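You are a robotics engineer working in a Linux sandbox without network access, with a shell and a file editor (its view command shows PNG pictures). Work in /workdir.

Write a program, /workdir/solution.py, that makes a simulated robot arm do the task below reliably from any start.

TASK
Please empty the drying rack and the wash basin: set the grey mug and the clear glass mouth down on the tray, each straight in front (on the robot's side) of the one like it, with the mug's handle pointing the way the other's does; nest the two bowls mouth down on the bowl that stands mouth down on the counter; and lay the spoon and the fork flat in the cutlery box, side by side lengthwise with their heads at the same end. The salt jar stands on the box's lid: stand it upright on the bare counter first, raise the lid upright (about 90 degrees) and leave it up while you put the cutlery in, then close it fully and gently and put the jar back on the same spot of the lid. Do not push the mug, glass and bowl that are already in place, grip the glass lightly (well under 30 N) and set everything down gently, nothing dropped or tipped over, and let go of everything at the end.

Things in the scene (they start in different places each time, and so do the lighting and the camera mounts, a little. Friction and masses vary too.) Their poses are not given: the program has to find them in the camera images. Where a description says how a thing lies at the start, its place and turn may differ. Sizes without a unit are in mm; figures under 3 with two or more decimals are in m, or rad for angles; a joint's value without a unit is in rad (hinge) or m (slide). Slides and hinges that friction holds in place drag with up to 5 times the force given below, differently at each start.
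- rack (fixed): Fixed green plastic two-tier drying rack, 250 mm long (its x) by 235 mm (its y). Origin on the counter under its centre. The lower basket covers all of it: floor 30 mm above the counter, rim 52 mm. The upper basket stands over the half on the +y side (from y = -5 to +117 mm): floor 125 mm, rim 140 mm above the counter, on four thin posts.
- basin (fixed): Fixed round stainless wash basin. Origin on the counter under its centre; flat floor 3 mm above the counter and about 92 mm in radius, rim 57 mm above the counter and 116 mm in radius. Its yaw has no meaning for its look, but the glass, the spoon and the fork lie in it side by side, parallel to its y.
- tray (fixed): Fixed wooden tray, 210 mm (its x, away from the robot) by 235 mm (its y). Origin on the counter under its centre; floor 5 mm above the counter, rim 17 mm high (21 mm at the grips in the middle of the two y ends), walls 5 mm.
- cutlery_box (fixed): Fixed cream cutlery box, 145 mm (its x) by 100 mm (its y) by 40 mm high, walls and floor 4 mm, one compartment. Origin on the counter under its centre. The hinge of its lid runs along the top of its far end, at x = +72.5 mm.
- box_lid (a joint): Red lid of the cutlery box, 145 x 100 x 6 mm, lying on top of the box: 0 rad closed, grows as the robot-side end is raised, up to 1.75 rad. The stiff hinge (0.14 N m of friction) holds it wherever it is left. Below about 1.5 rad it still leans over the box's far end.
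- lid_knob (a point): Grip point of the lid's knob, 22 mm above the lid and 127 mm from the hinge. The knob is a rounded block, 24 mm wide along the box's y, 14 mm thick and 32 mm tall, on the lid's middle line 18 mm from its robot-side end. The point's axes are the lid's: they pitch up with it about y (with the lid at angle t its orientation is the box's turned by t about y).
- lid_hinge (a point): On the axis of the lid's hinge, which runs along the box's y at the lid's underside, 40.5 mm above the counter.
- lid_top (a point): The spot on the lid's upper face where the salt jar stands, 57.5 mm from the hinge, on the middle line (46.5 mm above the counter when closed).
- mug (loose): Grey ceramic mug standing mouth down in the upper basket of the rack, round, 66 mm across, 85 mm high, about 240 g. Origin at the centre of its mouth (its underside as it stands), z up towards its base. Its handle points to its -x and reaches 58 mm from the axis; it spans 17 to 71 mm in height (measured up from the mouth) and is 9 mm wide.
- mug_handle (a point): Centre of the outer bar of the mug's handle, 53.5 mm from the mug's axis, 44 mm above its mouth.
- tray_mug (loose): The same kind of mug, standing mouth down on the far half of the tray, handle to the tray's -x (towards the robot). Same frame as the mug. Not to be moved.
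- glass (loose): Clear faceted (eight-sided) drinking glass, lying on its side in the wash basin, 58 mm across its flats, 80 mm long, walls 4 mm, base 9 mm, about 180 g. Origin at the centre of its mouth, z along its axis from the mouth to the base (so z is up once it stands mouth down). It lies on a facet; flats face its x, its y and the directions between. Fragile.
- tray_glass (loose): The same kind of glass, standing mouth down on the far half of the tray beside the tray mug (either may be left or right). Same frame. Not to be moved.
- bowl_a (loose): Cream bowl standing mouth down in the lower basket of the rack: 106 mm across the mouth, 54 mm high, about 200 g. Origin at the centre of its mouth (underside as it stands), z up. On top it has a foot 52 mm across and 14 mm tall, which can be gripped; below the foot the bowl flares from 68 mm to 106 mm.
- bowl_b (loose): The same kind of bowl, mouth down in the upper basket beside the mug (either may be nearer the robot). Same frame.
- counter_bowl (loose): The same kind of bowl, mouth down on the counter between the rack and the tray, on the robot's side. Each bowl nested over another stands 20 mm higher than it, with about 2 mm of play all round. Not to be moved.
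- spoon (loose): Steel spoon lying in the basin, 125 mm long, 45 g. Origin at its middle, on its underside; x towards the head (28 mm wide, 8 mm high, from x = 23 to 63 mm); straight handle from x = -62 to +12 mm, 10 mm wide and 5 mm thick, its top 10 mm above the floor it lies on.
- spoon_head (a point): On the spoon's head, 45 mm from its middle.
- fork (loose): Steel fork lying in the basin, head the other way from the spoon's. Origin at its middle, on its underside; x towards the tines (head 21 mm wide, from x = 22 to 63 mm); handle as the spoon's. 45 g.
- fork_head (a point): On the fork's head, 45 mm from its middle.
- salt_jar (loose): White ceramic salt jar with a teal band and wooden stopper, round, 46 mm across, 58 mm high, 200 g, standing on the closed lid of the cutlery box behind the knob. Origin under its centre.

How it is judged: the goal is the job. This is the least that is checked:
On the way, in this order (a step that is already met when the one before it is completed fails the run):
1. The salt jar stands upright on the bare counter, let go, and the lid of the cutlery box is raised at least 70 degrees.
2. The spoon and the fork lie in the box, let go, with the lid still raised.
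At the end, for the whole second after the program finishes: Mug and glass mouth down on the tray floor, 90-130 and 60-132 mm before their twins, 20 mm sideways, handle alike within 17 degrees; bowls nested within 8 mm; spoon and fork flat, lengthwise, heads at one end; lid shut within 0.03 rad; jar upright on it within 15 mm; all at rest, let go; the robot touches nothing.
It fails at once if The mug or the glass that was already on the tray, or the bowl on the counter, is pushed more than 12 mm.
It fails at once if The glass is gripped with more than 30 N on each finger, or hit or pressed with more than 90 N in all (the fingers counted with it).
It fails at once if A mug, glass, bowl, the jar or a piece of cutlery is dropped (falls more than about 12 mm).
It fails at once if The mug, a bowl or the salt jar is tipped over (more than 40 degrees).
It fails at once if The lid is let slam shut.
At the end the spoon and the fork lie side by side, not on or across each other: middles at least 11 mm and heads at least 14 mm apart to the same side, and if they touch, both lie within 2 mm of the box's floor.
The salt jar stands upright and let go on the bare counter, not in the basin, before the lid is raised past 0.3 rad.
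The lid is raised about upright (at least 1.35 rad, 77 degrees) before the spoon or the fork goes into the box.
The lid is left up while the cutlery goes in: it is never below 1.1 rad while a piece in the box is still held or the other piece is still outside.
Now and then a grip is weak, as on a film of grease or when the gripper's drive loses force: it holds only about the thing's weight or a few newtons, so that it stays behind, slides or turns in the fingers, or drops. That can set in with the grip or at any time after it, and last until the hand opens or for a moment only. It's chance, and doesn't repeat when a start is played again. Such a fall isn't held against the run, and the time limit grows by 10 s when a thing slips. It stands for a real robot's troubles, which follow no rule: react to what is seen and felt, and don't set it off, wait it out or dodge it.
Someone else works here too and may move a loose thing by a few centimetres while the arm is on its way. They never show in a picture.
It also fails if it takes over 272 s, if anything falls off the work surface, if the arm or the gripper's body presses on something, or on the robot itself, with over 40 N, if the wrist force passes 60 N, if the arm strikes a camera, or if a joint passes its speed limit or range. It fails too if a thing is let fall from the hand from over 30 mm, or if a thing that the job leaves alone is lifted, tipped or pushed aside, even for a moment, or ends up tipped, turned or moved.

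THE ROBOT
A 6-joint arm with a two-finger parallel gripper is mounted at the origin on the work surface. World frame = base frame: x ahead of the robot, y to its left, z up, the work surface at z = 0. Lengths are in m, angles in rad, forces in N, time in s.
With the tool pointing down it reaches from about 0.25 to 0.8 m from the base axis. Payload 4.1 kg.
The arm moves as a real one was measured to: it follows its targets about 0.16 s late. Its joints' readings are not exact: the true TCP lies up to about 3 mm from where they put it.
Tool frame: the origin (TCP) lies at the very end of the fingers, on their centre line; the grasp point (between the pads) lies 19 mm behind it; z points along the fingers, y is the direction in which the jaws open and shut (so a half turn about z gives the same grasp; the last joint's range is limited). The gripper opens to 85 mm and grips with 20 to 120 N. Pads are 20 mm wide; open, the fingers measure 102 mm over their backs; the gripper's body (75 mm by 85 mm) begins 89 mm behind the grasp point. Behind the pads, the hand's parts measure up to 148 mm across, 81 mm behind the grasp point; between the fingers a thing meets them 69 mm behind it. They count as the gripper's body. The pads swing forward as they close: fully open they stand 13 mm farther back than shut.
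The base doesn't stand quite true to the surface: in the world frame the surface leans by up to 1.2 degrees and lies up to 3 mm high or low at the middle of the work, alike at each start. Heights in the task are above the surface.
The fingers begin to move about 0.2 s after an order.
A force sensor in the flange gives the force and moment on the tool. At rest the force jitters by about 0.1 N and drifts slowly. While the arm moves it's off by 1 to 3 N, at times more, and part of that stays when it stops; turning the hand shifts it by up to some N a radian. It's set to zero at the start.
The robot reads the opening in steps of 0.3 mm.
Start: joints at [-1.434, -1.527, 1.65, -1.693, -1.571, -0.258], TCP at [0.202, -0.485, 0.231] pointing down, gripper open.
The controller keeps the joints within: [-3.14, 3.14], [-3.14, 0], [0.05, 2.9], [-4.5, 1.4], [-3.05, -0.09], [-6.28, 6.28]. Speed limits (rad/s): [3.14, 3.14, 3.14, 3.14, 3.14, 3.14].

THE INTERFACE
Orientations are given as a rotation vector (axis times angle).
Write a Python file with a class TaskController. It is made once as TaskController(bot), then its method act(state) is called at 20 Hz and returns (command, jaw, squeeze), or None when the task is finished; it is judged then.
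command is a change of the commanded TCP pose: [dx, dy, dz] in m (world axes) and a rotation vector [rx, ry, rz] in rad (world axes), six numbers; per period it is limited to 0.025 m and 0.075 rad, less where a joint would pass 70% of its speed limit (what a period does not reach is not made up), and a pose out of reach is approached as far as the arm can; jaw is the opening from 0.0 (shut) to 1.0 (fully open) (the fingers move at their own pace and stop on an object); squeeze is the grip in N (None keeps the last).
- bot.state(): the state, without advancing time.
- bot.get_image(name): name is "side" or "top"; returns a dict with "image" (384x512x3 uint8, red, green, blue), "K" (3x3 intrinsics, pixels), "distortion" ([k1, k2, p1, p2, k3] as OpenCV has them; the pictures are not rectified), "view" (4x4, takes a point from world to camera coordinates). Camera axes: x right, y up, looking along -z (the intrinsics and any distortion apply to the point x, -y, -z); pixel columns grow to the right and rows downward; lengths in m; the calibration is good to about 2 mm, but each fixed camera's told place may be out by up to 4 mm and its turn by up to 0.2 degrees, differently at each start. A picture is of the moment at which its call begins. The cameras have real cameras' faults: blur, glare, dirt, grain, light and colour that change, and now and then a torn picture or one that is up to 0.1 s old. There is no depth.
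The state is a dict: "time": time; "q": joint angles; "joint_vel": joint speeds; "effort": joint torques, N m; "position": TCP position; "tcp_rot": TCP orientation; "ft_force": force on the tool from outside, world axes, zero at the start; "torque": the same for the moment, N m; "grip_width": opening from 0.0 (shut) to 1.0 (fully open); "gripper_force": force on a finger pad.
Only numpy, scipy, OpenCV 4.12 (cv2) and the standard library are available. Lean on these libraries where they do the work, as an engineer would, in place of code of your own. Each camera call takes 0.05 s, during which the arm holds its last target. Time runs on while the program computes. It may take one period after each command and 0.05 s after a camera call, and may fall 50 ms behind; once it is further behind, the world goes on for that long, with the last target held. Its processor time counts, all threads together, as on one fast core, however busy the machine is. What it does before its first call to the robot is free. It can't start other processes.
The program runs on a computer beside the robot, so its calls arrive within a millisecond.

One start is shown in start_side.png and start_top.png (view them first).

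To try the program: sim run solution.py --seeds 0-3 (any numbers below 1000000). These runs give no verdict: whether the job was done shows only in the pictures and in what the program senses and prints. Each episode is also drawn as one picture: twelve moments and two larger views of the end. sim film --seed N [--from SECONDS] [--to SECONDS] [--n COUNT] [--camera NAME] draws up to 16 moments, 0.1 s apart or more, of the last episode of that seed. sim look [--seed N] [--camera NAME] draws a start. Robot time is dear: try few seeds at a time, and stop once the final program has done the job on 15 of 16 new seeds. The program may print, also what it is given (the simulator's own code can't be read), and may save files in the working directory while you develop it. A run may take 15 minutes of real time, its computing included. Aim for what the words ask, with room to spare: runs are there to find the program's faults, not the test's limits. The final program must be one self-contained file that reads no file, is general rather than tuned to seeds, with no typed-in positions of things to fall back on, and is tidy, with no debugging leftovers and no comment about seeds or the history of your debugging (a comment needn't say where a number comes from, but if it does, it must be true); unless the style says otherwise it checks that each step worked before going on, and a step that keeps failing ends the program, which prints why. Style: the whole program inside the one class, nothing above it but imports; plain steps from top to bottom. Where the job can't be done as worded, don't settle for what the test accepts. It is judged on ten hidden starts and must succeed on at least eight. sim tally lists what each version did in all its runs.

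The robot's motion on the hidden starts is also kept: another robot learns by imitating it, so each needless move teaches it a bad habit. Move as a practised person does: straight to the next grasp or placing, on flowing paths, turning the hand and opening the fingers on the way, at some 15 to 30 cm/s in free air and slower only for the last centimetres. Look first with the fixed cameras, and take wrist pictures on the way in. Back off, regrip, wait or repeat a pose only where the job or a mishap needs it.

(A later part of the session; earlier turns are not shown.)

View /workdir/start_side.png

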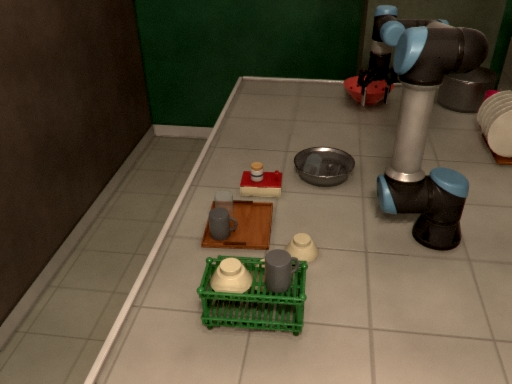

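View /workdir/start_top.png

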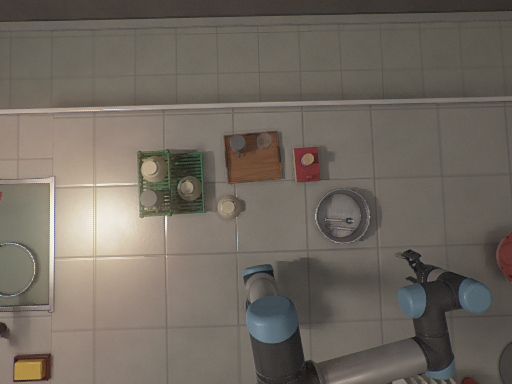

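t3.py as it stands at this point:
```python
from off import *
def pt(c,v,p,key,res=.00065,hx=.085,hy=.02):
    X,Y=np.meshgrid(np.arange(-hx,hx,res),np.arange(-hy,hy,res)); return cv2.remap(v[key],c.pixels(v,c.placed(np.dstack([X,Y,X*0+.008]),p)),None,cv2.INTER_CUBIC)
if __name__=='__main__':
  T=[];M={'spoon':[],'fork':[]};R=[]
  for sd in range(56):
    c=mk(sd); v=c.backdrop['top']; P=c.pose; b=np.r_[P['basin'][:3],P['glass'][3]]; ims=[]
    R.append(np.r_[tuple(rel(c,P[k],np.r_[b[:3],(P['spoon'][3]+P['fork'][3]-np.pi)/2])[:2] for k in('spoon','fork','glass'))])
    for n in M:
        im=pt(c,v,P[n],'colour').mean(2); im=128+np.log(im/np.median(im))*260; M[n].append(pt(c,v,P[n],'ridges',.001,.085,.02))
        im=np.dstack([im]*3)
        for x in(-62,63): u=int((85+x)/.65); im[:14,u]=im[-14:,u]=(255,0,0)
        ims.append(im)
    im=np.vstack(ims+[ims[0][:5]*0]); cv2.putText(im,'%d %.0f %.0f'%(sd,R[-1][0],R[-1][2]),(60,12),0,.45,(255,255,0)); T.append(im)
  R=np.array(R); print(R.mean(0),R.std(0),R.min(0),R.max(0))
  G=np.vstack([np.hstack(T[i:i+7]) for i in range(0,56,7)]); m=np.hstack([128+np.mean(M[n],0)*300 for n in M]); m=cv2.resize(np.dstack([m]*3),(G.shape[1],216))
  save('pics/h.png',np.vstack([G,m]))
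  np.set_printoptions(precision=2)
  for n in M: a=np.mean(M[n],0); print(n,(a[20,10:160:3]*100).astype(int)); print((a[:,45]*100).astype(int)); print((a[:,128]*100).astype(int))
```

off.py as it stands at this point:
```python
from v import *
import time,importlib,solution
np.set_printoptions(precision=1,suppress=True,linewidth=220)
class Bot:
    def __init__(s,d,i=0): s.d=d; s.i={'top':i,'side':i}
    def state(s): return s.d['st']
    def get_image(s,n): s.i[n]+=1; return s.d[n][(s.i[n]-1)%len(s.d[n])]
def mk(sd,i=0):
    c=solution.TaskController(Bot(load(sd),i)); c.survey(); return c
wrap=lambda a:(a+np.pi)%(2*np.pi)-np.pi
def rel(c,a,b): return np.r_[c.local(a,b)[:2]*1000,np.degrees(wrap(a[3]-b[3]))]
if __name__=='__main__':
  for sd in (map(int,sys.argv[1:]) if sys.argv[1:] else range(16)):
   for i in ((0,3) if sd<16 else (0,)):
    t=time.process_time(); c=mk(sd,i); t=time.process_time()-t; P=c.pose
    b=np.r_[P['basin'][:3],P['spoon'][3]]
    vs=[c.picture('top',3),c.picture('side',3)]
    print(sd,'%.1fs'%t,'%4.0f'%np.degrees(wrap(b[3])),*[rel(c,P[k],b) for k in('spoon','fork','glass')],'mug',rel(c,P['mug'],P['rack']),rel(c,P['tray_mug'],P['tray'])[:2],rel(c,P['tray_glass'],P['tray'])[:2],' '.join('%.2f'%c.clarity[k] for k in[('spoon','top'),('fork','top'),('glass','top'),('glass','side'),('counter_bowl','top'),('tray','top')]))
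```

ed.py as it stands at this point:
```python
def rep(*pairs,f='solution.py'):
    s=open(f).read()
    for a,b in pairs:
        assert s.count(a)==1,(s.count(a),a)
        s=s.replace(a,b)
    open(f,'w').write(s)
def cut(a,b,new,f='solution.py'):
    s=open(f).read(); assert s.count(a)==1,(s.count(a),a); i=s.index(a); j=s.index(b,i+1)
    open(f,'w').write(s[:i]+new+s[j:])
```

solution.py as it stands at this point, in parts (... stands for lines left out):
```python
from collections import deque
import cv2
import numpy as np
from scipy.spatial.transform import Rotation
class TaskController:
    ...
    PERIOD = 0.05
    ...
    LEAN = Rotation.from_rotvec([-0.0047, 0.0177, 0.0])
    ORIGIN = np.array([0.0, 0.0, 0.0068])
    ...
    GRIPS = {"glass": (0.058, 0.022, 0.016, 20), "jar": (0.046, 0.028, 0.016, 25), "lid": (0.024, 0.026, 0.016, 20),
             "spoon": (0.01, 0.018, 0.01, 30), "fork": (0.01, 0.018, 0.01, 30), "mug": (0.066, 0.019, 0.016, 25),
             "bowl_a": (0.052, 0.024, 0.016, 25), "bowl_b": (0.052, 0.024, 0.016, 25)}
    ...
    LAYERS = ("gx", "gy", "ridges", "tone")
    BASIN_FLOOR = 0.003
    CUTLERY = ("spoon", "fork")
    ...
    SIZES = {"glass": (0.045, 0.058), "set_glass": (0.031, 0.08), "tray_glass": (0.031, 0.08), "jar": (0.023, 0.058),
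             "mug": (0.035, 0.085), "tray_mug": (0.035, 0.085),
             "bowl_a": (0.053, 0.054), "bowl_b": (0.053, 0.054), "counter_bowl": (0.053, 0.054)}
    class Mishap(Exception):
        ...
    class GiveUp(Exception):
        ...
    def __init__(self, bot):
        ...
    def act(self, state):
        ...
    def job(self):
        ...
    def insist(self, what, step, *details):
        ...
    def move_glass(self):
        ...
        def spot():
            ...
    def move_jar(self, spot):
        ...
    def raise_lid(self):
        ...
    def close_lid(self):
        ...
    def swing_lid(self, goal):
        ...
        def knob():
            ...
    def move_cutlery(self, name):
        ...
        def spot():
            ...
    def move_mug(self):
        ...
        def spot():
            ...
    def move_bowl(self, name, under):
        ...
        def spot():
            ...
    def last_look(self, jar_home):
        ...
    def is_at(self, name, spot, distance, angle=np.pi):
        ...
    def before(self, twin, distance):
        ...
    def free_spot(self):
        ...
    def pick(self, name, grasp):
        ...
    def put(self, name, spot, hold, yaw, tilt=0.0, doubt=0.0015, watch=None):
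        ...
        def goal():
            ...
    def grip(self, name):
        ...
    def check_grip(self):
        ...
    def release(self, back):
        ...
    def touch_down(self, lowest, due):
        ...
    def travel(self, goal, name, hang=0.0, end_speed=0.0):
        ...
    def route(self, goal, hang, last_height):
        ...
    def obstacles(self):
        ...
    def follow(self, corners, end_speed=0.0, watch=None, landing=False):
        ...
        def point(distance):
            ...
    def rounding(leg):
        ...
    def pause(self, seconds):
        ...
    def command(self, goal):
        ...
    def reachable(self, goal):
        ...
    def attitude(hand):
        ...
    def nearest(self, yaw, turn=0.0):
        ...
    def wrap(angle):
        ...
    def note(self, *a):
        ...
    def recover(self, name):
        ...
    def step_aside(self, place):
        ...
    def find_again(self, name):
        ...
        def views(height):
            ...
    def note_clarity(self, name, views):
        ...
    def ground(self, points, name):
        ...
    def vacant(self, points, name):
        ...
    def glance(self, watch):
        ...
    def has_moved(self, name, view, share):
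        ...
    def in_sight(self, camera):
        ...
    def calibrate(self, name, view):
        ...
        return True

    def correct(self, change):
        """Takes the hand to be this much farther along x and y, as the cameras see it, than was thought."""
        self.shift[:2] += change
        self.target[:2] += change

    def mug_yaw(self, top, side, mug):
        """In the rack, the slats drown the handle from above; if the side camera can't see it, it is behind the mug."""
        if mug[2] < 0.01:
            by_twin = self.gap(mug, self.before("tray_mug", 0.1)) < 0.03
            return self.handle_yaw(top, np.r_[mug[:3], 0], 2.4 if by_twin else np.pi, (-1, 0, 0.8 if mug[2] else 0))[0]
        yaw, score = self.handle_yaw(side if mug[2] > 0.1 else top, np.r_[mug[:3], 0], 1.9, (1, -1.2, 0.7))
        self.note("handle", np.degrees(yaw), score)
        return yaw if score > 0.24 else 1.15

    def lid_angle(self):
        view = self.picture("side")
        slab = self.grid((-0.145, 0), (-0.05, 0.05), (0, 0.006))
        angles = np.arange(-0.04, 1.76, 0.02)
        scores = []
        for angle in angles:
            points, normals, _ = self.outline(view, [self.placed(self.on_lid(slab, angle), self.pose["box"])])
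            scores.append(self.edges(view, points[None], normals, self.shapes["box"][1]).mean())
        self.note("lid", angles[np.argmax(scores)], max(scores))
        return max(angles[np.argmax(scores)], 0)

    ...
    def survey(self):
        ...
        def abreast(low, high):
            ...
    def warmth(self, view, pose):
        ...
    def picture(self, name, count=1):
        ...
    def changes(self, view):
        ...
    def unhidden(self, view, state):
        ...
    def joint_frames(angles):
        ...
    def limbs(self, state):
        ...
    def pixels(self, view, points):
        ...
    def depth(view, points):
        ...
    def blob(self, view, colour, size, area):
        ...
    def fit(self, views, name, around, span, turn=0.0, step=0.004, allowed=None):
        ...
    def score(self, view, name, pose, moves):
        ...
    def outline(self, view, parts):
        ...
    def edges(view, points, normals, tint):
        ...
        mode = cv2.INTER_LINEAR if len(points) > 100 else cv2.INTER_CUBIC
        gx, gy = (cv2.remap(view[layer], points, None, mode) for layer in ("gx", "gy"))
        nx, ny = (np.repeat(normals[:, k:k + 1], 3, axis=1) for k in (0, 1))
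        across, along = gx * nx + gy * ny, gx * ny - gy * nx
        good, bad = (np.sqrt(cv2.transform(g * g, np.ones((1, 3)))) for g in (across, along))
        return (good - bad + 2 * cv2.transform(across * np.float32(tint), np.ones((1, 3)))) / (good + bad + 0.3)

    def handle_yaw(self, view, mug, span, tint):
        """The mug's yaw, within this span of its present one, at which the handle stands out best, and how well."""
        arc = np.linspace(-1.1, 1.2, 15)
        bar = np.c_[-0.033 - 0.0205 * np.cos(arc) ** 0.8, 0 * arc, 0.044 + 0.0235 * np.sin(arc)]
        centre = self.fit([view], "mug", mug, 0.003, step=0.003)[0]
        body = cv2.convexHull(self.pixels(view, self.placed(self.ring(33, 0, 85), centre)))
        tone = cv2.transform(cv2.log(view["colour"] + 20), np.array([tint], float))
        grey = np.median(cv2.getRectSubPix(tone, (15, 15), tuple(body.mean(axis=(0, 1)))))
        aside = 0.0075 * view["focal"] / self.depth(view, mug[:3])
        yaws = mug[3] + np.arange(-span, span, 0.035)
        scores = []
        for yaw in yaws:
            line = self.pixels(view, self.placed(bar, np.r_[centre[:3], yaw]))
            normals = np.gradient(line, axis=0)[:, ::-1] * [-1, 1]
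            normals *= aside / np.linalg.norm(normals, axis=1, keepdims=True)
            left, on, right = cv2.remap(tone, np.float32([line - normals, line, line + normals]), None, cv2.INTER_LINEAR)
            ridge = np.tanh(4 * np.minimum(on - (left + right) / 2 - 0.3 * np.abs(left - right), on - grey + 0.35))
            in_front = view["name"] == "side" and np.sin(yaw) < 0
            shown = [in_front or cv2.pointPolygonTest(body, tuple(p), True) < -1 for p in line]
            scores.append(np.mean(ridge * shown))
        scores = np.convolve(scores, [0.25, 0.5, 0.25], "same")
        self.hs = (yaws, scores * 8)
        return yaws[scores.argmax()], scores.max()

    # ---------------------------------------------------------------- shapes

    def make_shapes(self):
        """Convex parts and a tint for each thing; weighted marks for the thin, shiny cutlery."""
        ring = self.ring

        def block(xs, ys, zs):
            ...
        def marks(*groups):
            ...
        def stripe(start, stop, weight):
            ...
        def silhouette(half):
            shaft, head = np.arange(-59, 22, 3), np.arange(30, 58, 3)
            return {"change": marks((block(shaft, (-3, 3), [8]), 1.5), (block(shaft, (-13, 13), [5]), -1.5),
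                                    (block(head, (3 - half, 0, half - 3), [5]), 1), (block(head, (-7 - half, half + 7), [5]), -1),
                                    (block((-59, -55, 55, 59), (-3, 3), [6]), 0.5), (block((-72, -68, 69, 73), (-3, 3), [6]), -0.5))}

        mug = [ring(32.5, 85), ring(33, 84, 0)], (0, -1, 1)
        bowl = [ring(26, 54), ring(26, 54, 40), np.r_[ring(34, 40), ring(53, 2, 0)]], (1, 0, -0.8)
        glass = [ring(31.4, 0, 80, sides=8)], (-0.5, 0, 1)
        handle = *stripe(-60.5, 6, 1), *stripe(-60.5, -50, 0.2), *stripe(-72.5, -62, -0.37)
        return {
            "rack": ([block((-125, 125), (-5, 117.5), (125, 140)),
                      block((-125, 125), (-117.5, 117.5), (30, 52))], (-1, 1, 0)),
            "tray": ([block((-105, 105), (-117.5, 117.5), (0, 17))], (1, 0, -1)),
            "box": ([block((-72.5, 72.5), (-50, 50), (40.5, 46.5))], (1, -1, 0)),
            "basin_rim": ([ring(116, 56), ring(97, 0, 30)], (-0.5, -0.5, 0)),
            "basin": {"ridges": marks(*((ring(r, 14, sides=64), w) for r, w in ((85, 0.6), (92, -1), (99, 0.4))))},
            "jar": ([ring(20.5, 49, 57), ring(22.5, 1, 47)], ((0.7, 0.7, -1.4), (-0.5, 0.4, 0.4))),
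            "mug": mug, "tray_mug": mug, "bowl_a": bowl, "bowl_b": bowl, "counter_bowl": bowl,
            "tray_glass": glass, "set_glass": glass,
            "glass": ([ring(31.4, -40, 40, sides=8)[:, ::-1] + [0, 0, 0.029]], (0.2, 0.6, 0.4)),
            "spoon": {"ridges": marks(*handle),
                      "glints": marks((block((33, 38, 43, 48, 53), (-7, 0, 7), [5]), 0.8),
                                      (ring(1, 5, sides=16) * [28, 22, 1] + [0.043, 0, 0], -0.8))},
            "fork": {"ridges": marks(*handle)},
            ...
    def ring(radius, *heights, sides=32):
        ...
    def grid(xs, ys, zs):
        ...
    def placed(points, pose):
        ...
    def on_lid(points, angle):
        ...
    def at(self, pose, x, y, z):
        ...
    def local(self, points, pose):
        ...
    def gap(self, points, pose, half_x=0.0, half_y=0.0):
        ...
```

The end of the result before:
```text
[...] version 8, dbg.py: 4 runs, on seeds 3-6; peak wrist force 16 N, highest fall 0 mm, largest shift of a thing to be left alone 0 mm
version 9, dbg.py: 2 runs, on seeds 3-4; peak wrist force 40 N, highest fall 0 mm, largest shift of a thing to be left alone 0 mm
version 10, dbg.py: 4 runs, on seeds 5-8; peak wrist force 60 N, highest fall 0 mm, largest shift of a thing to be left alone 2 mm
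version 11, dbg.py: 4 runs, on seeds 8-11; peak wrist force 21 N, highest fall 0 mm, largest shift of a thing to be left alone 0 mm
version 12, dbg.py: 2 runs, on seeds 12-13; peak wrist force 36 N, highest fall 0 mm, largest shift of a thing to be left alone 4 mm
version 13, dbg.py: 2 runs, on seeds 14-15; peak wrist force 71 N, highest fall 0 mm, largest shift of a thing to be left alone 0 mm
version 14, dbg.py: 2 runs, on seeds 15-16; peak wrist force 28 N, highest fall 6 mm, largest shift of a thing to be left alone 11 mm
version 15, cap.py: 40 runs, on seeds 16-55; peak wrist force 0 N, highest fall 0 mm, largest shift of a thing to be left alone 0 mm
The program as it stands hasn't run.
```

```bash
cd /workdir && sed -n 696,758p solution.py; cat v.py; OPENBLAS_NUM_THREADS=1 python3 t3.py
```

View /workdir/pics/h.png

```text
        rough = self.blob(top, (-1, -1, 1.6), 0.2, (*reach[:3], box[1]))
        rough = self.fit([side], "basin_rim", rough, 0.15, step=0.006)[0]
        pose["basin"] = self.fit([top], "basin", rough, 0.012, step=0.003)[0]
        floor = self.at(pose["basin"], 0, 0, self.BASIN_FLOOR)
        inner = self.fit([top], "spoon", floor, 0.036, np.pi, 0.003, lambda p: self.gap(p, floor) < 0.036)[0]
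        inner = self.at(inner, self.local(floor, inner)[0], 0, 0)

        def abreast(low, high):
            return lambda p: ((np.abs(self.gap(p, inner, 0.1, 0) - (low + high) / 2) < (high - low) / 2)
                              & (self.gap(p, inner, 0, 0.1) < 0.014) & (self.gap(p, floor) < 0.065))

        # Spoon and fork lie opposite ways round; which way is judged from the two together.
        pairs = [(self.fit([top], "spoon", inner + [0, 0, 0, flip], 0.015, 0.05, 0.003, abreast(-1, 0.005)),
                  self.fit([top], "fork", inner + [0, 0, 0, flip + np.pi], 0.048, 0.1, 0.003, abreast(0.022, 0.048)))
                 for flip in (0, np.pi)]
        (pose["spoon"], _), (pose["fork"], _) = max(pairs, key=lambda pair: pair[0][1] + pair[1][1])
        # The glass lies with its base at the same end as the spoon's head.
        floor[3] = (pose["spoon"][3] + pose["fork"][3] - np.pi) / 2
        pose["glass"] = self.fit(both, "glass", floor, 0.052, 0.02, allowed=abreast(0.058, 0.066))[0]
        for name in pose:
            self.note_clarity(name, both)
        self.backdrop = {view["name"]: view for view in both}

    def warmth(self, view, pose):
        """How much redder than blue the picture is at the top of a mug or a glass standing here."""
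        spot = self.pixels(view, pose[:3] + [0, 0, 0.07])
        red, _, blue = cv2.getRectSubPix(view["colour"], (7, 7), tuple(spot)).mean(axis=(0, 1))
        return red / blue

    def picture(self, name, count=1):
        """Takes a rectified picture and works out its edges, with the arm blanked out."""
        state = self.bot.state()
        shots = [self.bot.get_image(name) for _ in range(count)]
        shot = shots[0]
        if name not in self.lens:
            self.lens[name] = cv2.initUndistortRectifyMap(
                shot["K"], shot["distortion"], None, shot["K"], shot["image"].shape[1::-1], cv2.CV_16SC2)
        colour = np.sort([s["image"] for s in shots], axis=0)[count // 2] if count > 1 else shot["image"]
        colour = cv2.remap(colour, *self.lens[name], cv2.INTER_CUBIC).astype(np.float32)
        counter = np.eye(4)
        counter[:3, :3], counter[:3, 3] = self.LEAN.as_matrix(), self.ORIGIN
        view = {"name": name, "colour": colour, "focal": shot["K"][0, 0],
                "matrix": shot["K"] @ np.diag([1, -1, -1]) @ (shot["view"] @ counter)[:3]}
        self.views[name] = view
        view["clear"] = self.unhidden(view, state)
        gain = cv2.merge([view["clear"]] * 3) / (cv2.blur(colour, (13, 13)) + 20)
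        view["gx"], view["gy"] = (cv2.Scharr(colour, -1, dx, 1 - dx, scale=1 / 32) * gain for dx in (1, 0))
        view["tone"] = (colour + 20) * gain
        grey = cv2.log(cv2.cvtColor(colour, cv2.COLOR_RGB2GRAY) + 20)
        detail = (cv2.GaussianBlur(grey, None, 0.5) - cv2.GaussianBlur(grey, None, 2.5)) * view["clear"]
        view["ridges"] = detail / (np.abs(detail) + 0.15)
        view["glints"] = cv2.GaussianBlur(np.abs(view["ridges"]), None, 0.8)
        return view

    def changes(self, view):
        """The view without what was already there when the hand last reached into the basin."""
        backdrop = self.backdrop[view["name"]]
        well_clear = cv2.erode(view["clear"], np.ones((9, 9)))
        view = view | {layer: cv2.subtract(view[layer], backdrop[layer], mask=well_clear) for layer in self.LAYERS}
        change = np.linalg.norm(view["tone"] - 0.6 * view["tone"].mean(axis=2, keepdims=True), axis=2)
        return view | {"change": change / (change + 0.08)}

    def unhidden(self, view, state):
import pickle,numpy as np,cv2,sys
def load(s): return pickle.load(open(f'data/s{s}.pkl','rb'))
def avg(d,c): return np.median([x['image'] for x in d[c]],0)
def save(n,im): cv2.imwrite(n,np.clip(im,0,255).astype(np.uint8)[...,::-1] if im.ndim==3 else np.clip(im,0,255).astype(np.uint8))
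def proj(c,P):
    P=np.asarray(P,float); sh=P.shape[:-1]
    p=(P.reshape(-1,3)@c['view'][:3,:3].T+c['view'][:3,3])*[1,-1,-1]
    return cv2.projectPoints(p,np.zeros(3),np.zeros(3),c['K'],c['distortion'])[0].reshape(*sh,2)
if __name__=='__main__':
  for s in range(16):
    d=load(s)
    t=avg(d,'top')[100:280,110:400]; sd=avg(d,'side')[125:360,160:390]
    save(f'pics/t{s}.png',cv2.resize(t,None,fx=5,fy=5,interpolation=cv2.INTER_CUBIC))
    save(f'pics/s{s}.png',cv2.resize(sd,None,fx=5,fy=5,interpolation=cv2.INTER_CUBIC))
  for c in('top','side'):
    ims=[avg(load(s),c) for s in range(16)]
    save(f'pics/all_{c}.png',np.vstack([np.hstack(ims[i*4:i*4+4]) for i in range(4)]))
[  2.7 -19.6   0.  -53.9  -0.3  42.7] [3.5 1.8 4.  1.4 2.4 2.5] [ -6.6 -23.7 -13.4 -57.   -6.8  35.6] [ 13.6 -15.9   6.8 -50.1   6.3  47.1]
spoon [ 14   9  -7 -23  -3  33  45  48  50  51  51  54  53  52  53  52  52  52  50  49  49  49  49  49  49  47  48  47  39  31  27  24  24  17  -2 -17 -14   8  32  42  37  21   3  -6 -10  -7  -1   9  18  19]
[ -2  -2  -1   0   0  -1  -3  -7 -13 -20 -28 -35 -39 -38 -30 -16   2  22  39  50  53  50  40  24   6 -10 -24 -32 -34 -31 -25 -18 -13  -8  -6  -4  -2   0   1   3]
[  0  -1  -3  -7 -11 -15 -19 -22 -25 -26 -27 -25 -21 -15  -6   3  15  26  34  40  42  39  32  22   9  -3 -15 -25 -33 -37 -39 -39 -35 -30 -23 -16  -9  -2   2   6]
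fork [-31 -27 -26 -27   2  45  59  58  58  58  56  56  55  55  57  56  54  54  54  55  54  54  54  53  54  53  54  54  47  36  29  25  24  24  24  22  21   8 -13 -26 -27 -21 -18 -17 -16 -13  -7  -2  -2 -13]
[ -8  -4  -1   0   2   3   2   0  -7 -16 -26 -35 -38 -34 -24  -6  12  31  45  54  55  50  39  24   5 -11 -25 -32 -33 -29 -21 -13  -6   0   2   3   3   3   3   4]
[ -2   0   2   2   2   1   0   0   0  -1  -5  -9 -14 -19 -24 -26 -28 -29 -29 -28 -27 -25 -24 -22 -21 -20 -18 -15 -12  -7  -4  -1   1   3   6   9  11  13  14  13]
```

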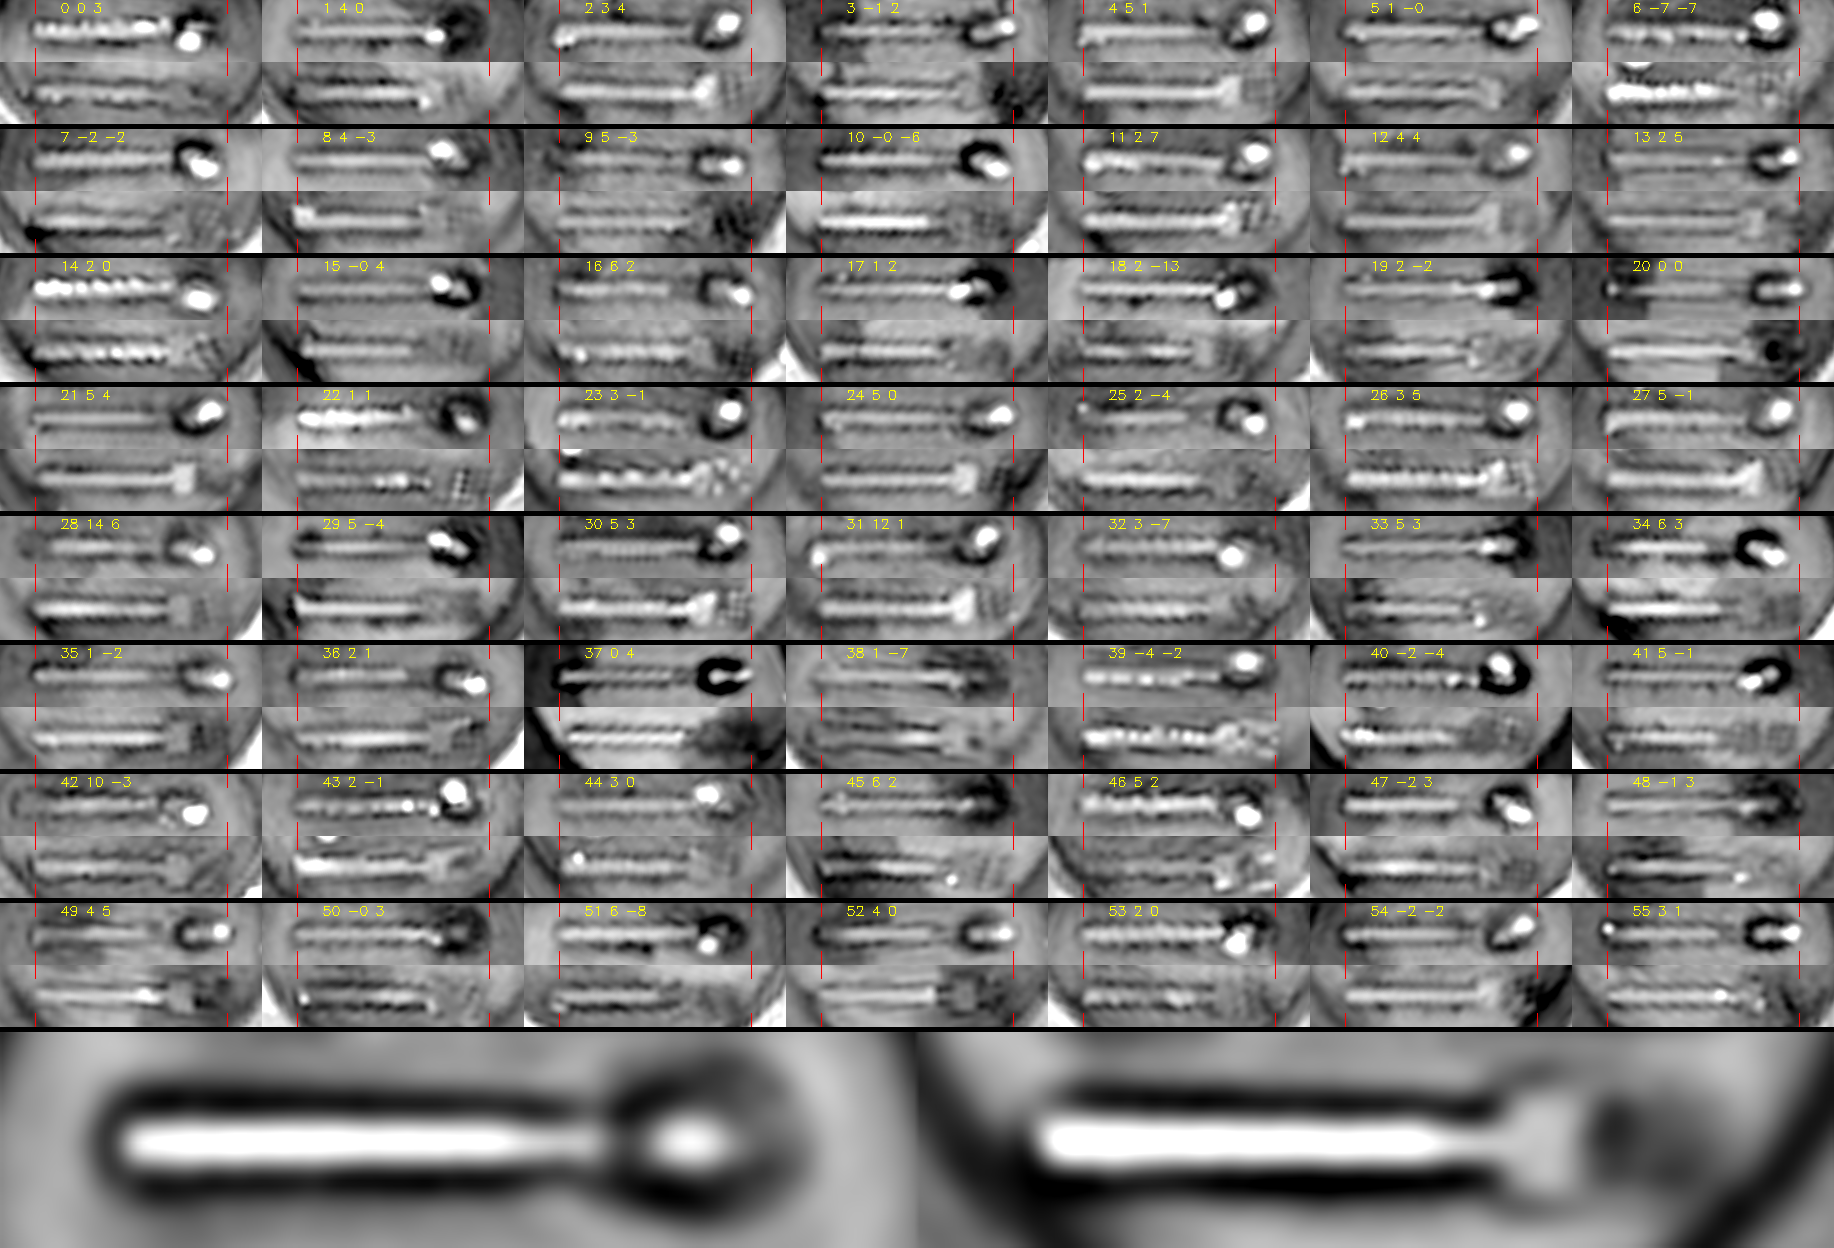

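```bash
cd /workdir && cat > t4.py <<'E'
from off import *
C=[mk(sd) for sd in range(56)]
c=C[0]
block=lambda xs,ys,zs:c.grid(xs,ys,zs)/1000
marks=lambda *g:np.vstack([np.c_[p,np.full(len(p),w/len(p))] for p,w in g]).astype(np.float32)
def stripe(a,b,w):
    xs=np.arange(a,b,3.); return (block(xs,[0],[9]),w),(block(xs,[-7,7],[7]),-w)
ring=c.ring
def ev(n,sh):
    R=[]
    for c in C:
        c.shapes[n]=sh; p=c.pose[n]; b=np.r_[c.pose['basin'][:3],p[3]]; p0=c.at(p,c.local(b,p)[0],0,0)
        xs=np.arange(-.016,.0161,.0005); mv=np.c_[xs*np.cos(p[3]),xs*np.sin(p[3]),0*xs]
        R.append(xs[c.score(c.backdrop['top'],n,p0,mv).argmax()]*1000)
    R=np.array(R); print('%.1f %.2f'%(R.mean(),R.std()),np.sort(R)[[0,1,2,-3,-2,-1]]); return R
h=lambda k=1:(*stripe(-60.5,6,1),*stripe(-60.5,-50,.2*k),*stripe(-72.5,-62,-.37*k))
gl=lambda w:marks((block((33,38,43,48,53),(-7,0,7),[5]),w),(ring(1,5,sides=16)*[28,22,1]+[.043,0,0],-w))
for k in(1,.6):
 for w in(0,.1,.2,.3):
  for g in(.8,1.5):
    print('spoon',k,w,g,end=' '); ev('spoon',{'ridges':marks(*h(k),(block((28,31),(-5,0,5),[5]),-w),(block((41,45),(-3,3),[5]),w)),'glints':gl(g)})
for k in(1,.6):
 for w in(0,.1,.2,.3,.5):
    print('fork',k,w,end=' '); ev('fork',{'ridges':marks(*h(k),(block((26,31),(-6,0,6),[5]),w),(block((40,45),(-6,0,6),[5]),-w))})
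E
OPENBLAS_NUM_THREADS=1 python3 t4.py
```

```text
spoon 1 0 0.8 2.9 3.79 [-5.5 -5.  -2.5 10.5 12.  16. ]
spoon 1 0 1.5 2.5 3.55 [-5.5 -5.  -2.5  7.  11.  16. ]
spoon 1 0.1 0.8 3.0 3.54 [-5.5 -4.  -2.5  9.5 11.  16. ]
spoon 1 0.1 1.5 2.4 4.28 [-16.   -5.5  -5.    7.   11.   15. ]
spoon 1 0.2 0.8 3.0 3.41 [-5.  -4.  -3.  10.5 10.5 12. ]
spoon 1 0.2 1.5 2.4 4.15 [-16.   -5.5  -4.    8.   10.5  12. ]
spoon 1 0.3 0.8 3.2 3.66 [-5.  -4.  -3.  10.5 11.  15.5]
spoon 1 0.3 1.5 2.3 4.39 [-16.  -10.   -5.    8.   10.5  11. ]
spoon 0.6 0 0.8 3.1 3.79 [-5.5 -5.  -2.5 10.5 12.  16. ]
spoon 0.6 0 1.5 2.8 3.59 [-5.5 -5.  -2.5  7.5 12.  15. ]
spoon 0.6 0.1 0.8 3.3 3.73 [-5.  -4.  -2.5 10.5 11.  16. ]
spoon 0.6 0.1 1.5 2.6 4.19 [-16.   -5.5  -4.    8.   11.   12. ]
spoon 0.6 0.2 0.8 3.4 3.78 [-5.  -4.  -3.  10.5 11.5 15.5]
spoon 0.6 0.2 1.5 2.7 4.22 [-16.   -5.   -4.    8.   10.5  11.5]
spoon 0.6 0.3 0.8 3.1 4.20 [-10.5  -5.   -4.   10.   10.5  16. ]
spoon 0.6 0.3 1.5 2.4 4.58 [-16.  -10.   -5.    9.   10.   10.5]
fork 1 0 -0.2 4.19 [-6.  -6.  -5.5  8.   9.5 14. ]
fork 1 0.1 -0.0 3.98 [-6.  -5.  -5.   8.   9.5 13.5]
fork 1 0.2 0.2 3.94 [-5.  -5.  -4.5  8.   9.5 13.5]
fork 1 0.3 0.1 3.41 [-4.5 -4.5 -4.5  6.   7.   8. ]
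fork 1 0.5 0.2 3.28 [-5.  -4.5 -4.   6.   7.   7.5]
fork 0.6 0 0.1 4.12 [-6.  -5.5 -5.   9.   9.5 14. ]
fork 0.6 0.1 0.4 3.94 [-5.  -5.  -4.5  8.   9.5 13.5]
fork 0.6 0.2 0.4 3.35 [-4.5 -4.  -4.   6.   7.   8. ]
fork 0.6 0.3 0.5 3.28 [-4.5 -4.  -4.   6.   7.   8. ]
fork 0.6 0.5 0.7 3.34 [-5.  -4.5 -4.   6.5  7.   7.5]
```

```bash
cd /workdir && python3 - <<'E'
from ed import *
rep(('''        (pose["spoon"], _), (pose["fork"], _) = max(pairs, key=lambda pair: pair[0][1] + pair[1][1])
''','''        for name, (found, _) in zip(self.CUTLERY, max(pairs, key=lambda pair: pair[0][1] + pair[1][1])):
            # Their ends show faintly, so lengthwise the basin's middle is given an equal say.
            pose[name] = self.at(found, self.local(floor, found)[0] / 2, 0, 0)
'''),
('''"fork": {"ridges": marks(*handle)},''','''"fork": {"ridges": marks(*handle, (block((26, 31), (-6, 0, 6), [5]), 0.3),
                                     (block((40, 45), (-6, 0, 6), [5]), -0.3))},'''))
E
export OPENBLAS_NUM_THREADS=1; python3 t3.py | head -1
cat > h2.py <<'E'
from off import *
T=[]
for sd in range(56):
    c=mk(sd); y,s=c.hs; v=c.backdrop['side']; m=c.pose['mug']; 
    if s.max()/8>.36: continue
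    ims=[]
    for v,r in((v,28),(c.backdrop['top'],28)):
      u=c.pixels(v,m[:3]+[0,0,.04]).round().astype(int)
      im=v['colour'][u[1]-28:u[1]+28,u[0]-28:u[0]+28]; im=cv2.resize(im/np.median(im[22:34,22:34],axis=(0,1))*100,None,fx=4,fy=4,interpolation=cv2.INTER_CUBIC)
      arc = np.linspace(-1.35, 1.35, 7)
      bar = np.c_[-0.033 - 0.0205 * np.cos(arc) ** 0.8, 0 * arc, 0.044 + 0.0225 * np.sin(arc)]
      for q in c.pixels(v,c.placed(bar,m)): cv2.circle(im,tuple(((q-u+28.5)*4).astype(int)),1,(255,0,0),-1)
      ims.append(im)
    im=np.hstack(ims); cv2.putText(im,'%d %.0f %.2f'%(sd,np.degrees(y[s.argmax()]),s.max()/8),(5,15),0,.5,(255,0,255),2); T.append(im)
print(len(T)); T+=[T[0]*0]*(-len(T)%4)
save('pics/h.png',np.vstack([np.hstack(T[i:i+4]) for i in range(0,len(T),4)]))
print(np.sort([np.degrees(mk(sd).pose['mug'][3]) for sd in range(56)]))
E
python3 h2.py
```

View /workdir/pics/h.png

```text
[  1.3 -19.6  -0.2 -53.9  -0.2  42.7] [1.7 1.8 1.6 1.4 2.4 2.6] [ -3.6 -23.7  -3.  -56.7  -6.8  35.6] [  6.5 -15.9   3.3 -50.1   6.3  47.1]
18
[-78.8 -72.8 -60.7 -58.7 -54.7 -54.7 -54.7 -52.7 -52.7 -50.7 -48.7 -46.7 -46.7 -46.7 -44.7 -44.7 -42.7 -42.7 -38.7 -36.7 -34.7 -30.7 -30.7 -28.6 -26.6 -22.6 -22.6 -18.6  -8.6  -6.6   1.4  15.5  15.5  21.5  21.5  23.5
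  23.5  25.5  25.5  33.5  65.9  65.9  65.9  65.9  65.9  65.9  65.9  65.9  65.9  65.9  65.9  65.9  65.9  65.9  65.9  65.9]
```

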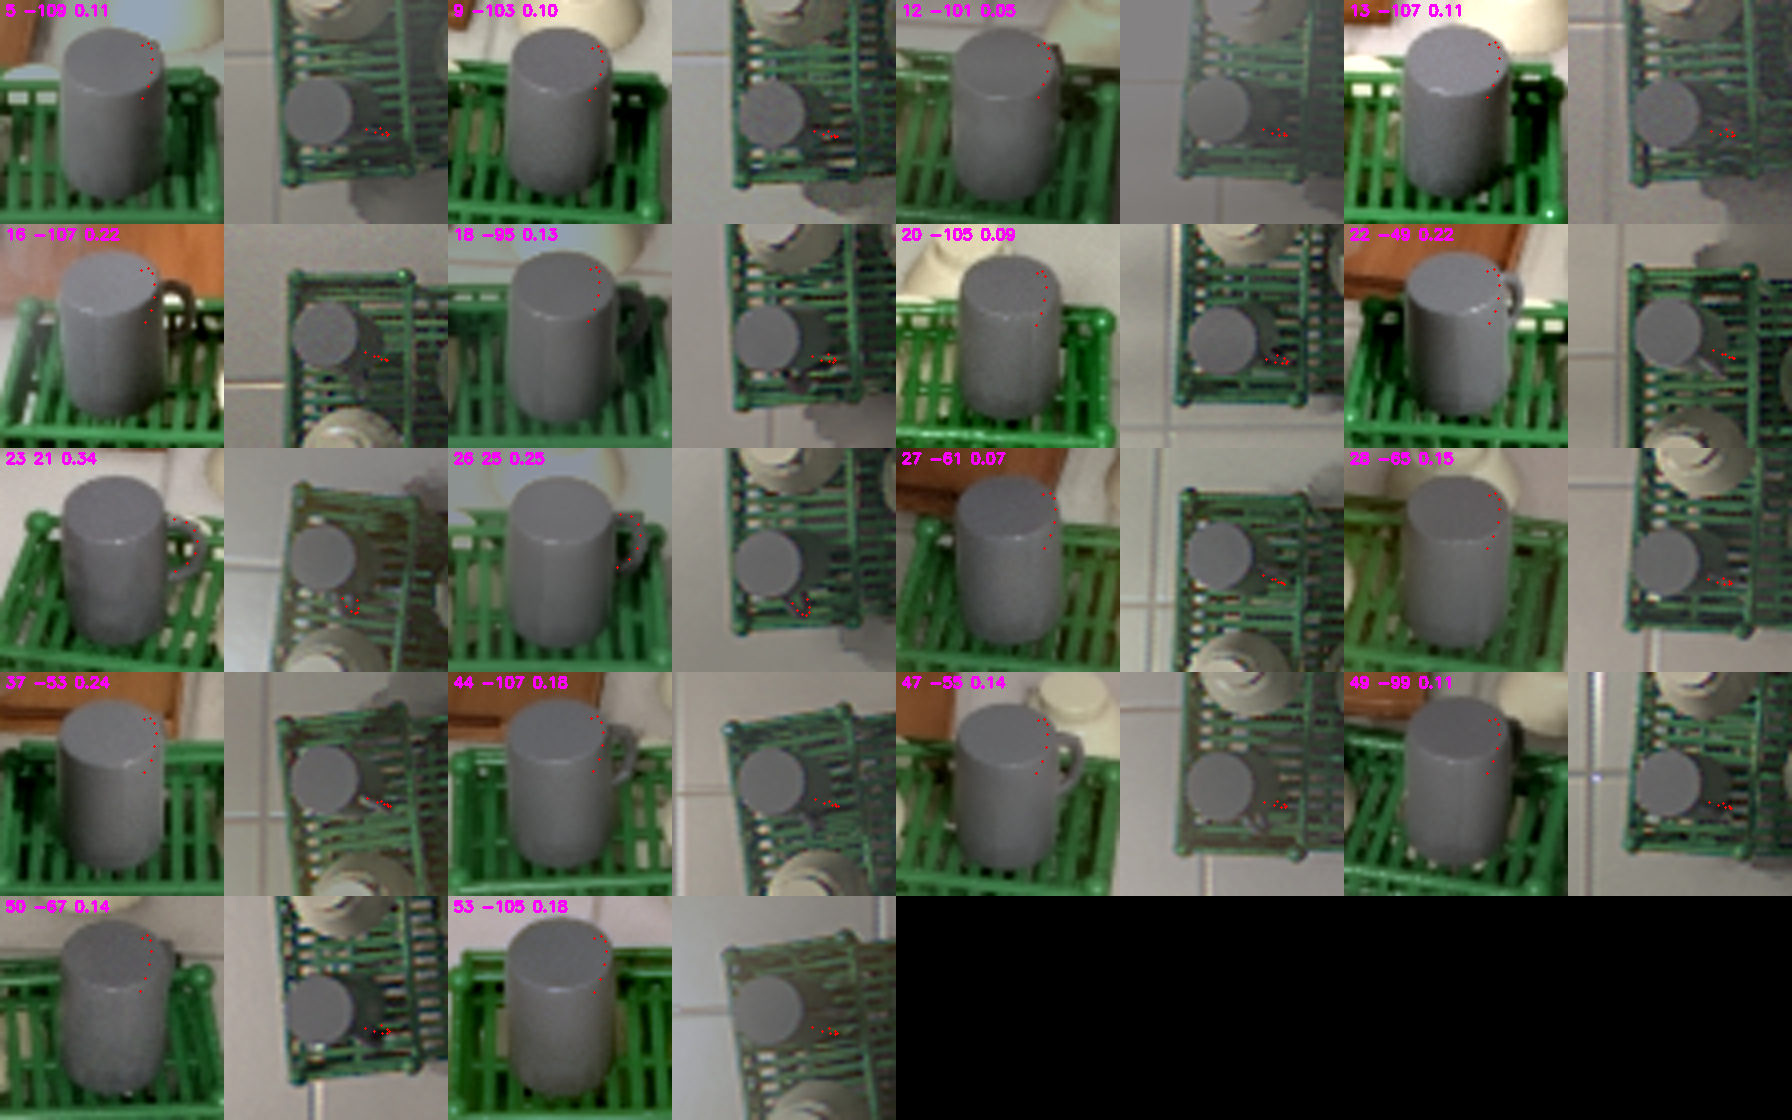

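```bash
cd /workdir && cat > h3.py <<'E'
from off import *
tr={12:52,16:33,18:28,22:52,44:35,47:30,49:48,50:46,23:21,26:25,37:70,5:65,9:65,13:65,20:65,27:65,28:65,53:65}
T=[]
for sd,t in tr.items():
    c=mk(sd); m=c.pose['mug']; yaws=np.arange(.2,1.6,.035); S=[]
    for v in (c.backdrop['side'],c.backdrop['top']):
        ce=c.fit([v],'mug',m,.003,step=.003)[0]
        body=cv2.convexHull(c.pixels(v,c.placed(c.ring(33,0,85),ce)))
        L=cv2.log(v['colour']+10); L=L-np.median(cv2.getRectSubPix(L,(9,9),tuple(body.mean(axis=(0,1)))),axis=(0,1))
        lum=L.mean(2); un=np.linalg.norm(L-lum[...,None],axis=2)+.5*np.maximum(lum,0)
        arc=np.linspace(-1.1,1.2,15); bar=np.c_[-0.033-0.0205*np.cos(arc)**.8,0*arc,.044+.0235*np.sin(arc)]
        aside=.0085*v['focal']/c.depth(v,m[:3]); s=[]
        for y in yaws:
            line=c.pixels(v,c.placed(bar,np.r_[ce[:3],y]))
            sh=np.array([cv2.pointPolygonTest(body,tuple(p),True)<(0 if v['name']=='side' else -.5) for p in line])
            if v['name']=='side':
                n=np.gradient(line,axis=0)[:,::-1]*[-1,1]; n*=aside/np.linalg.norm(n,axis=1,keepdims=True)
                l,on,r=cv2.remap(un,np.float32([line-n,line,line+n]),None,cv2.INTER_LINEAR)
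                s.append(np.sum(np.tanh(6*(r-1.5*on))*sh)/15)
            else:
                l,on,r=[cv2.remap(un,c.pixels(v,c.placed(bar+[0,d,0],np.r_[ce[:3],y]))[None],None,cv2.INTER_LINEAR)[0] for d in(-.011,0,.011)]
                s.append(np.sum(np.tanh(10*((l+r)/2-on))*sh)/max(sh.sum(),5))
        S.append(np.convolve(s,[.25,.5,.25],'same'))
    S.append(S[0]+S[1]); print(sd,t,[(int(np.degrees(yaws[s.argmax()])),round(float(s.max()),2)) for s in S])
    pl=np.zeros((250,300,3)); pl[170]=90; pl[:,int((np.radians(t)-.2)/1.4*300)]=160
    for s,col in zip(S,((255,0,0),(0,255,0),(255,255,255))): cv2.polylines(pl,[np.c_[np.arange(len(s))*300/len(s),170-s*150].astype(np.int32)],False,col)
    pl[:,0]=255; cv2.putText(pl,str(sd),(5,20),0,.6,(255,255,0)); T.append(pl)
save('pics/h.png',np.vstack([np.hstack(T[i:i+6]) for i in range(0,18,6)]))
E
OPENBLAS_NUM_THREADS=1 python3 h3.py
```

```text
12 52 [(57, 0.0), (57, 0.67), (57, 0.67)]
16 33 [(29, 0.15), (81, 0.76), (27, 0.88)]
18 28 [(21, 0.75), (21, 0.75), (21, 1.5)]
22 52 [(47, 0.83), (47, 0.94), (47, 1.77)]
44 35 [(37, 0.79), (37, 0.83), (37, 1.61)]
47 30 [(29, 0.93), (67, 0.64), (33, 1.36)]
49 48 [(47, 0.02), (63, 0.77), (63, 0.77)]
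50 46 [(47, 0.18), (79, 0.82), (79, 0.82)]
23 21 [(15, 0.9), (79, 0.89), (13, 1.22)]
26 25 [(23, 0.88), (19, 0.83), (21, 1.64)]
37 70 [(59, 0.0), (59, 0.75), (59, 0.75)]
5 65 [(57, 0.0), (55, 0.64), (55, 0.62)]
9 65 [(55, 0.0), (73, 0.57), (73, 0.57)]
13 65 [(11, 0.18), (81, 0.71), (81, 0.71)]
20 65 [(53, 0.0), (67, 0.79), (67, 0.79)]
27 65 [(63, 0.0), (75, 0.96), (75, 0.96)]
28 65 [(57, 0.0), (77, 0.82), (77, 0.82)]
53 65 [(59, 0.0), (57, 0.72), (57, 0.7)]
```

```bash
cd /workdir && python3 - <<'E'
from ed import *
cut('    def mug_yaw(self','    def lid_angle','''    def mug_yaw(self, top, side, mug):
        """In the upper basket the slats drown the handle from above, so there it is sought from the side."""
        if mug[2] < 0.01:
            span = 2.4 if self.gap(mug, self.before("tray_mug", 0.1)) < 0.03 else np.pi
            return self.handle_yaw(top, mug, -span, span, (-1, 0, 0.8 if mug[2] else 0))[0]
        yaw, score = self.handle_yaw(side if mug[2] > 0.1 else top, mug, -1.6, 1.9, (1, -1.2, 0.7))
        if score > 0.3:
            return yaw
        # Otherwise it is in the mug's shadow, or wholly behind the mug.
        yaw, score = self.handle_yaw(side, mug, 0.3, 1.2)
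        return yaw if score > 0.08 else 1.1

''')
cut('    def handle_yaw(self','    # ---------------------------------------------------------------- shapes','''    def handle_yaw(self, view, mug, least, most, tint=None):
        """The mug's yaw at which the handle stands out best, by this tint or else by being grey, and how well."""
        arc = np.linspace(-1.1, 1.2, 15)
        bar = np.c_[-0.033 - 0.0205 * np.cos(arc) ** 0.8, 0 * arc, 0.044 + 0.0235 * np.sin(arc)]
        centre = self.fit([view], "mug", mug, 0.003, step=0.003)[0]
        body = cv2.convexHull(self.pixels(view, self.placed(self.ring(33, 0, 85), centre)))
        shade = cv2.log(view["colour"] + 20)
        shade -= np.median(cv2.getRectSubPix(shade, (15, 15), tuple(body.mean(axis=(0, 1)))), axis=(0, 1))
        aside = 0.0075 * view["focal"] / self.depth(view, mug[:3])
        yaws = np.arange(least, most, 0.035)
        scores = []
        for yaw in yaws:
            line = self.pixels(view, self.placed(bar, np.r_[centre[:3], yaw]))
            normals = np.gradient(line, axis=0)[:, ::-1] * [-1, 1]
            normals *= aside / np.linalg.norm(normals, axis=1, keepdims=True)
            strips = cv2.remap(shade, np.float32([line - normals, line, line + normals]), None, cv2.INTER_LINEAR)
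            if tint:
                inside, on, outside = strips @ tint
                ridge = np.minimum(on - (inside + outside) / 2 - 0.3 * np.abs(inside - outside), on + 0.35)
            else:
                _, on, outside = 3 * strips.std(axis=2) + 0.8 * strips.mean(axis=2).clip(0)
                ridge = outside - 1.4 * on
            in_front = view["name"] == "side" and np.sin(yaw) < 0
            shown = [in_front or cv2.pointPolygonTest(body, tuple(p), True) < (-1 if tint else 0) for p in line]
            scores.append(np.mean(np.tanh(4 * ridge) * shown))
        scores = np.convolve(scores, [0.25, 0.5, 0.25], "same")
        self.note("handle", np.degrees(yaws[scores.argmax()]), scores.max())
        return yaws[scores.argmax()], scores.max()

''')
E
cat > h4.py <<'E'
from off import *
L=[]
solution.TaskController.note=lambda s,*a:L.append('%.0f %.2f'%a[1:])
for sd in range(56): L.clear(); c=mk(sd); print(sd,L,'->%.0f'%np.degrees(c.pose['mug'][3]))
E
OPENBLAS_NUM_THREADS=1 python3 h4.py; cat t2.py t_drop.py t_move.py
```

```text
0 ['25 0.39'] ->25
1 ['-52 0.76'] ->-52
2 ['-30 0.78'] ->-30
3 ['-62 0.63'] ->-62
4 ['-78 0.57'] ->-78
5 ['53 0.00', '57 0.00'] ->63
6 ['-48 0.60'] ->-48
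7 ['25 0.46'] ->25
8 ['23 0.69'] ->23
9 ['-90 0.01', '57 0.00'] ->63
10 ['-23 0.52'] ->-23
11 ['-23 0.84'] ->-23
12 ['-88 0.01', '51 0.15'] ->51
13 ['53 0.00', '17 0.12'] ->17
14 ['-46 0.69'] ->-46
15 ['-44 0.71'] ->-44
16 ['-90 0.05', '27 0.30'] ->27
17 ['-30 0.69'] ->-30
18 ['-92 0.04', '19 0.77'] ->19
19 ['-28 0.81'] ->-28
20 ['-72 0.06', '53 0.00'] ->63
21 ['-7 0.70'] ->-7
22 ['-50 0.22', '45 0.85'] ->45
23 ['23 0.36'] ->23
24 ['-9 0.68'] ->-9
25 ['-40 0.64'] ->-40
26 ['25 0.27', '23 0.89'] ->23
27 ['-60 0.08', '63 0.00'] ->63
28 ['-64 0.15', '57 0.00'] ->63
29 ['-44 0.41'] ->-44
30 ['-44 0.72'] ->-44
31 ['35 0.60'] ->35
32 ['-56 0.41'] ->-56
33 ['-48 0.55'] ->-48
34 ['21 0.41'] ->21
35 ['-48 0.86'] ->-48
36 ['-58 0.72'] ->-58
37 ['-52 0.25', '57 0.02'] ->63
38 ['-17 0.62'] ->-17
39 ['-54 0.50'] ->-54
40 ['15 0.51'] ->15
41 ['-44 0.62'] ->-44
42 ['-56 0.73'] ->-56
43 ['-52 0.63'] ->-52
44 ['37 0.16', '37 0.79'] ->37
45 ['-52 0.67'] ->-52
46 ['-72 0.42'] ->-72
47 ['-56 0.11', '31 0.94'] ->31
48 ['-36 0.53'] ->-36
49 ['-80 0.03', '47 0.10'] ->47
50 ['-66 0.09', '45 0.27'] ->45
51 ['1 0.74'] ->1
52 ['13 0.76'] ->13
53 ['-88 0.05', '57 0.02'] ->63
54 ['-34 0.78'] ->-34
55 ['-34 0.75'] ->-34
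from rl import *
for sd,t,n,p in((15,53.2,'spoon',[.36,-.01,0,.89]),(16,52.4,'spoon',[.36,-.01,0,-3.01]),(10,43.1,'fork',None),(15,63.6,'spoon',None),(3,31.1,'spoon',None),(8,31.5,'spoon',None),(9,36.5,'spoon',None),(11,31,'spoon',None),(12,34.3,'spoon',None),(13,39.9,'spoon',None)):
  c,I,S=start(sd); t0=[s['time'] for s in S if s['held']==n][0]
  for i in I:
    if i[0]=='top' and t0-3.2<i[1]['time']<t0:
      v=pic(c,i,S)
      for l in c.LAYERS: cv2.copyTo(v[l],cv2.erode(v['clear'],np.ones((13,13))),c.backdrop['top'][l])
  i=min([i for i in I if i[0]=='top'],key=lambda i:abs(i[1]['time']-t)); v=c.changes(pic(c,i,S)); p=np.array(p) if p else c.pose[n]
  f,s=c.fit([v],n,p,.06,np.pi); print(sd,n,rel(c,f,p),'%.2f'%s,'rev %.2f'%c.fit([v],n,f+[0,0,0,np.pi],.03,.1)[1])

Logged = TaskController
class TaskController(Logged):
    """Fault injection: each thing is once left somewhere else, turned, and reported lost a few cm away."""
    done = set()
    def put(s, name, *a, **k):
        h = s.held
        if h not in s.done and h != 'bowl_b':
            s.done.add(h); r = np.random.default_rng()
            xy = dict(glass=(.45, -.1), jar=(.36, -.05), spoon=(.36, -.01), fork=(.33, -.03), mug=(.36, -.04), bowl_a=(.36, -.05))[h]
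            if h == 'fork': xy = s.pose['basin'][:2] + r.uniform(-.015, .015, 2)
            g = s.target.copy(); g[:2] = xy; g[2] += 0.006 - s.pose[h][2] * (h != 'fork'); g[3] += r.uniform(-.9, .9)
            yield from s.travel(lambda: g, None, 0.05)
            yield from s.touch_down(g[2] - .012, g[2] - .004)
            s.note('LEFT', h, g * [1000, 1000, 1000, 57.3, 57.3], np.degrees(s.wrap(s.pose[h][3] + g[3] - s.gripped_at[3])))
            yield from s.release(0.09)
            yield from s.follow([s.target + [0.02, -0.02, 0.02, 0, 0]])
            s.pose[h] += np.r_[(s.hand - s.gripped_at[:3])[:2], 0, s.target[3] - s.gripped_at[3] + .4]
            raise s.Mishap(h, 'injected loss')
        yield from super().put(name, *a, **k)

Logged = TaskController
class TaskController(Logged):
    """Fault injection: the believed place of each thing jumps 3 cm while the hand is on its way."""
    done = set()
    def glance(s, w):
        if not s.held and w in s.pose and w not in s.done and np.linalg.norm(s.hand - s.pose[w][:3]) < 0.25:
            s.done.add(w); a = np.random.default_rng().uniform(0, 6.28)
            d = 0.03 * np.array([np.cos(a), np.sin(a), 0, 0]); s.pose[w] = s.pose[w] + d; s.note('INJECT', w, d * 1000)
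            return True
        return super().glance(w)
```

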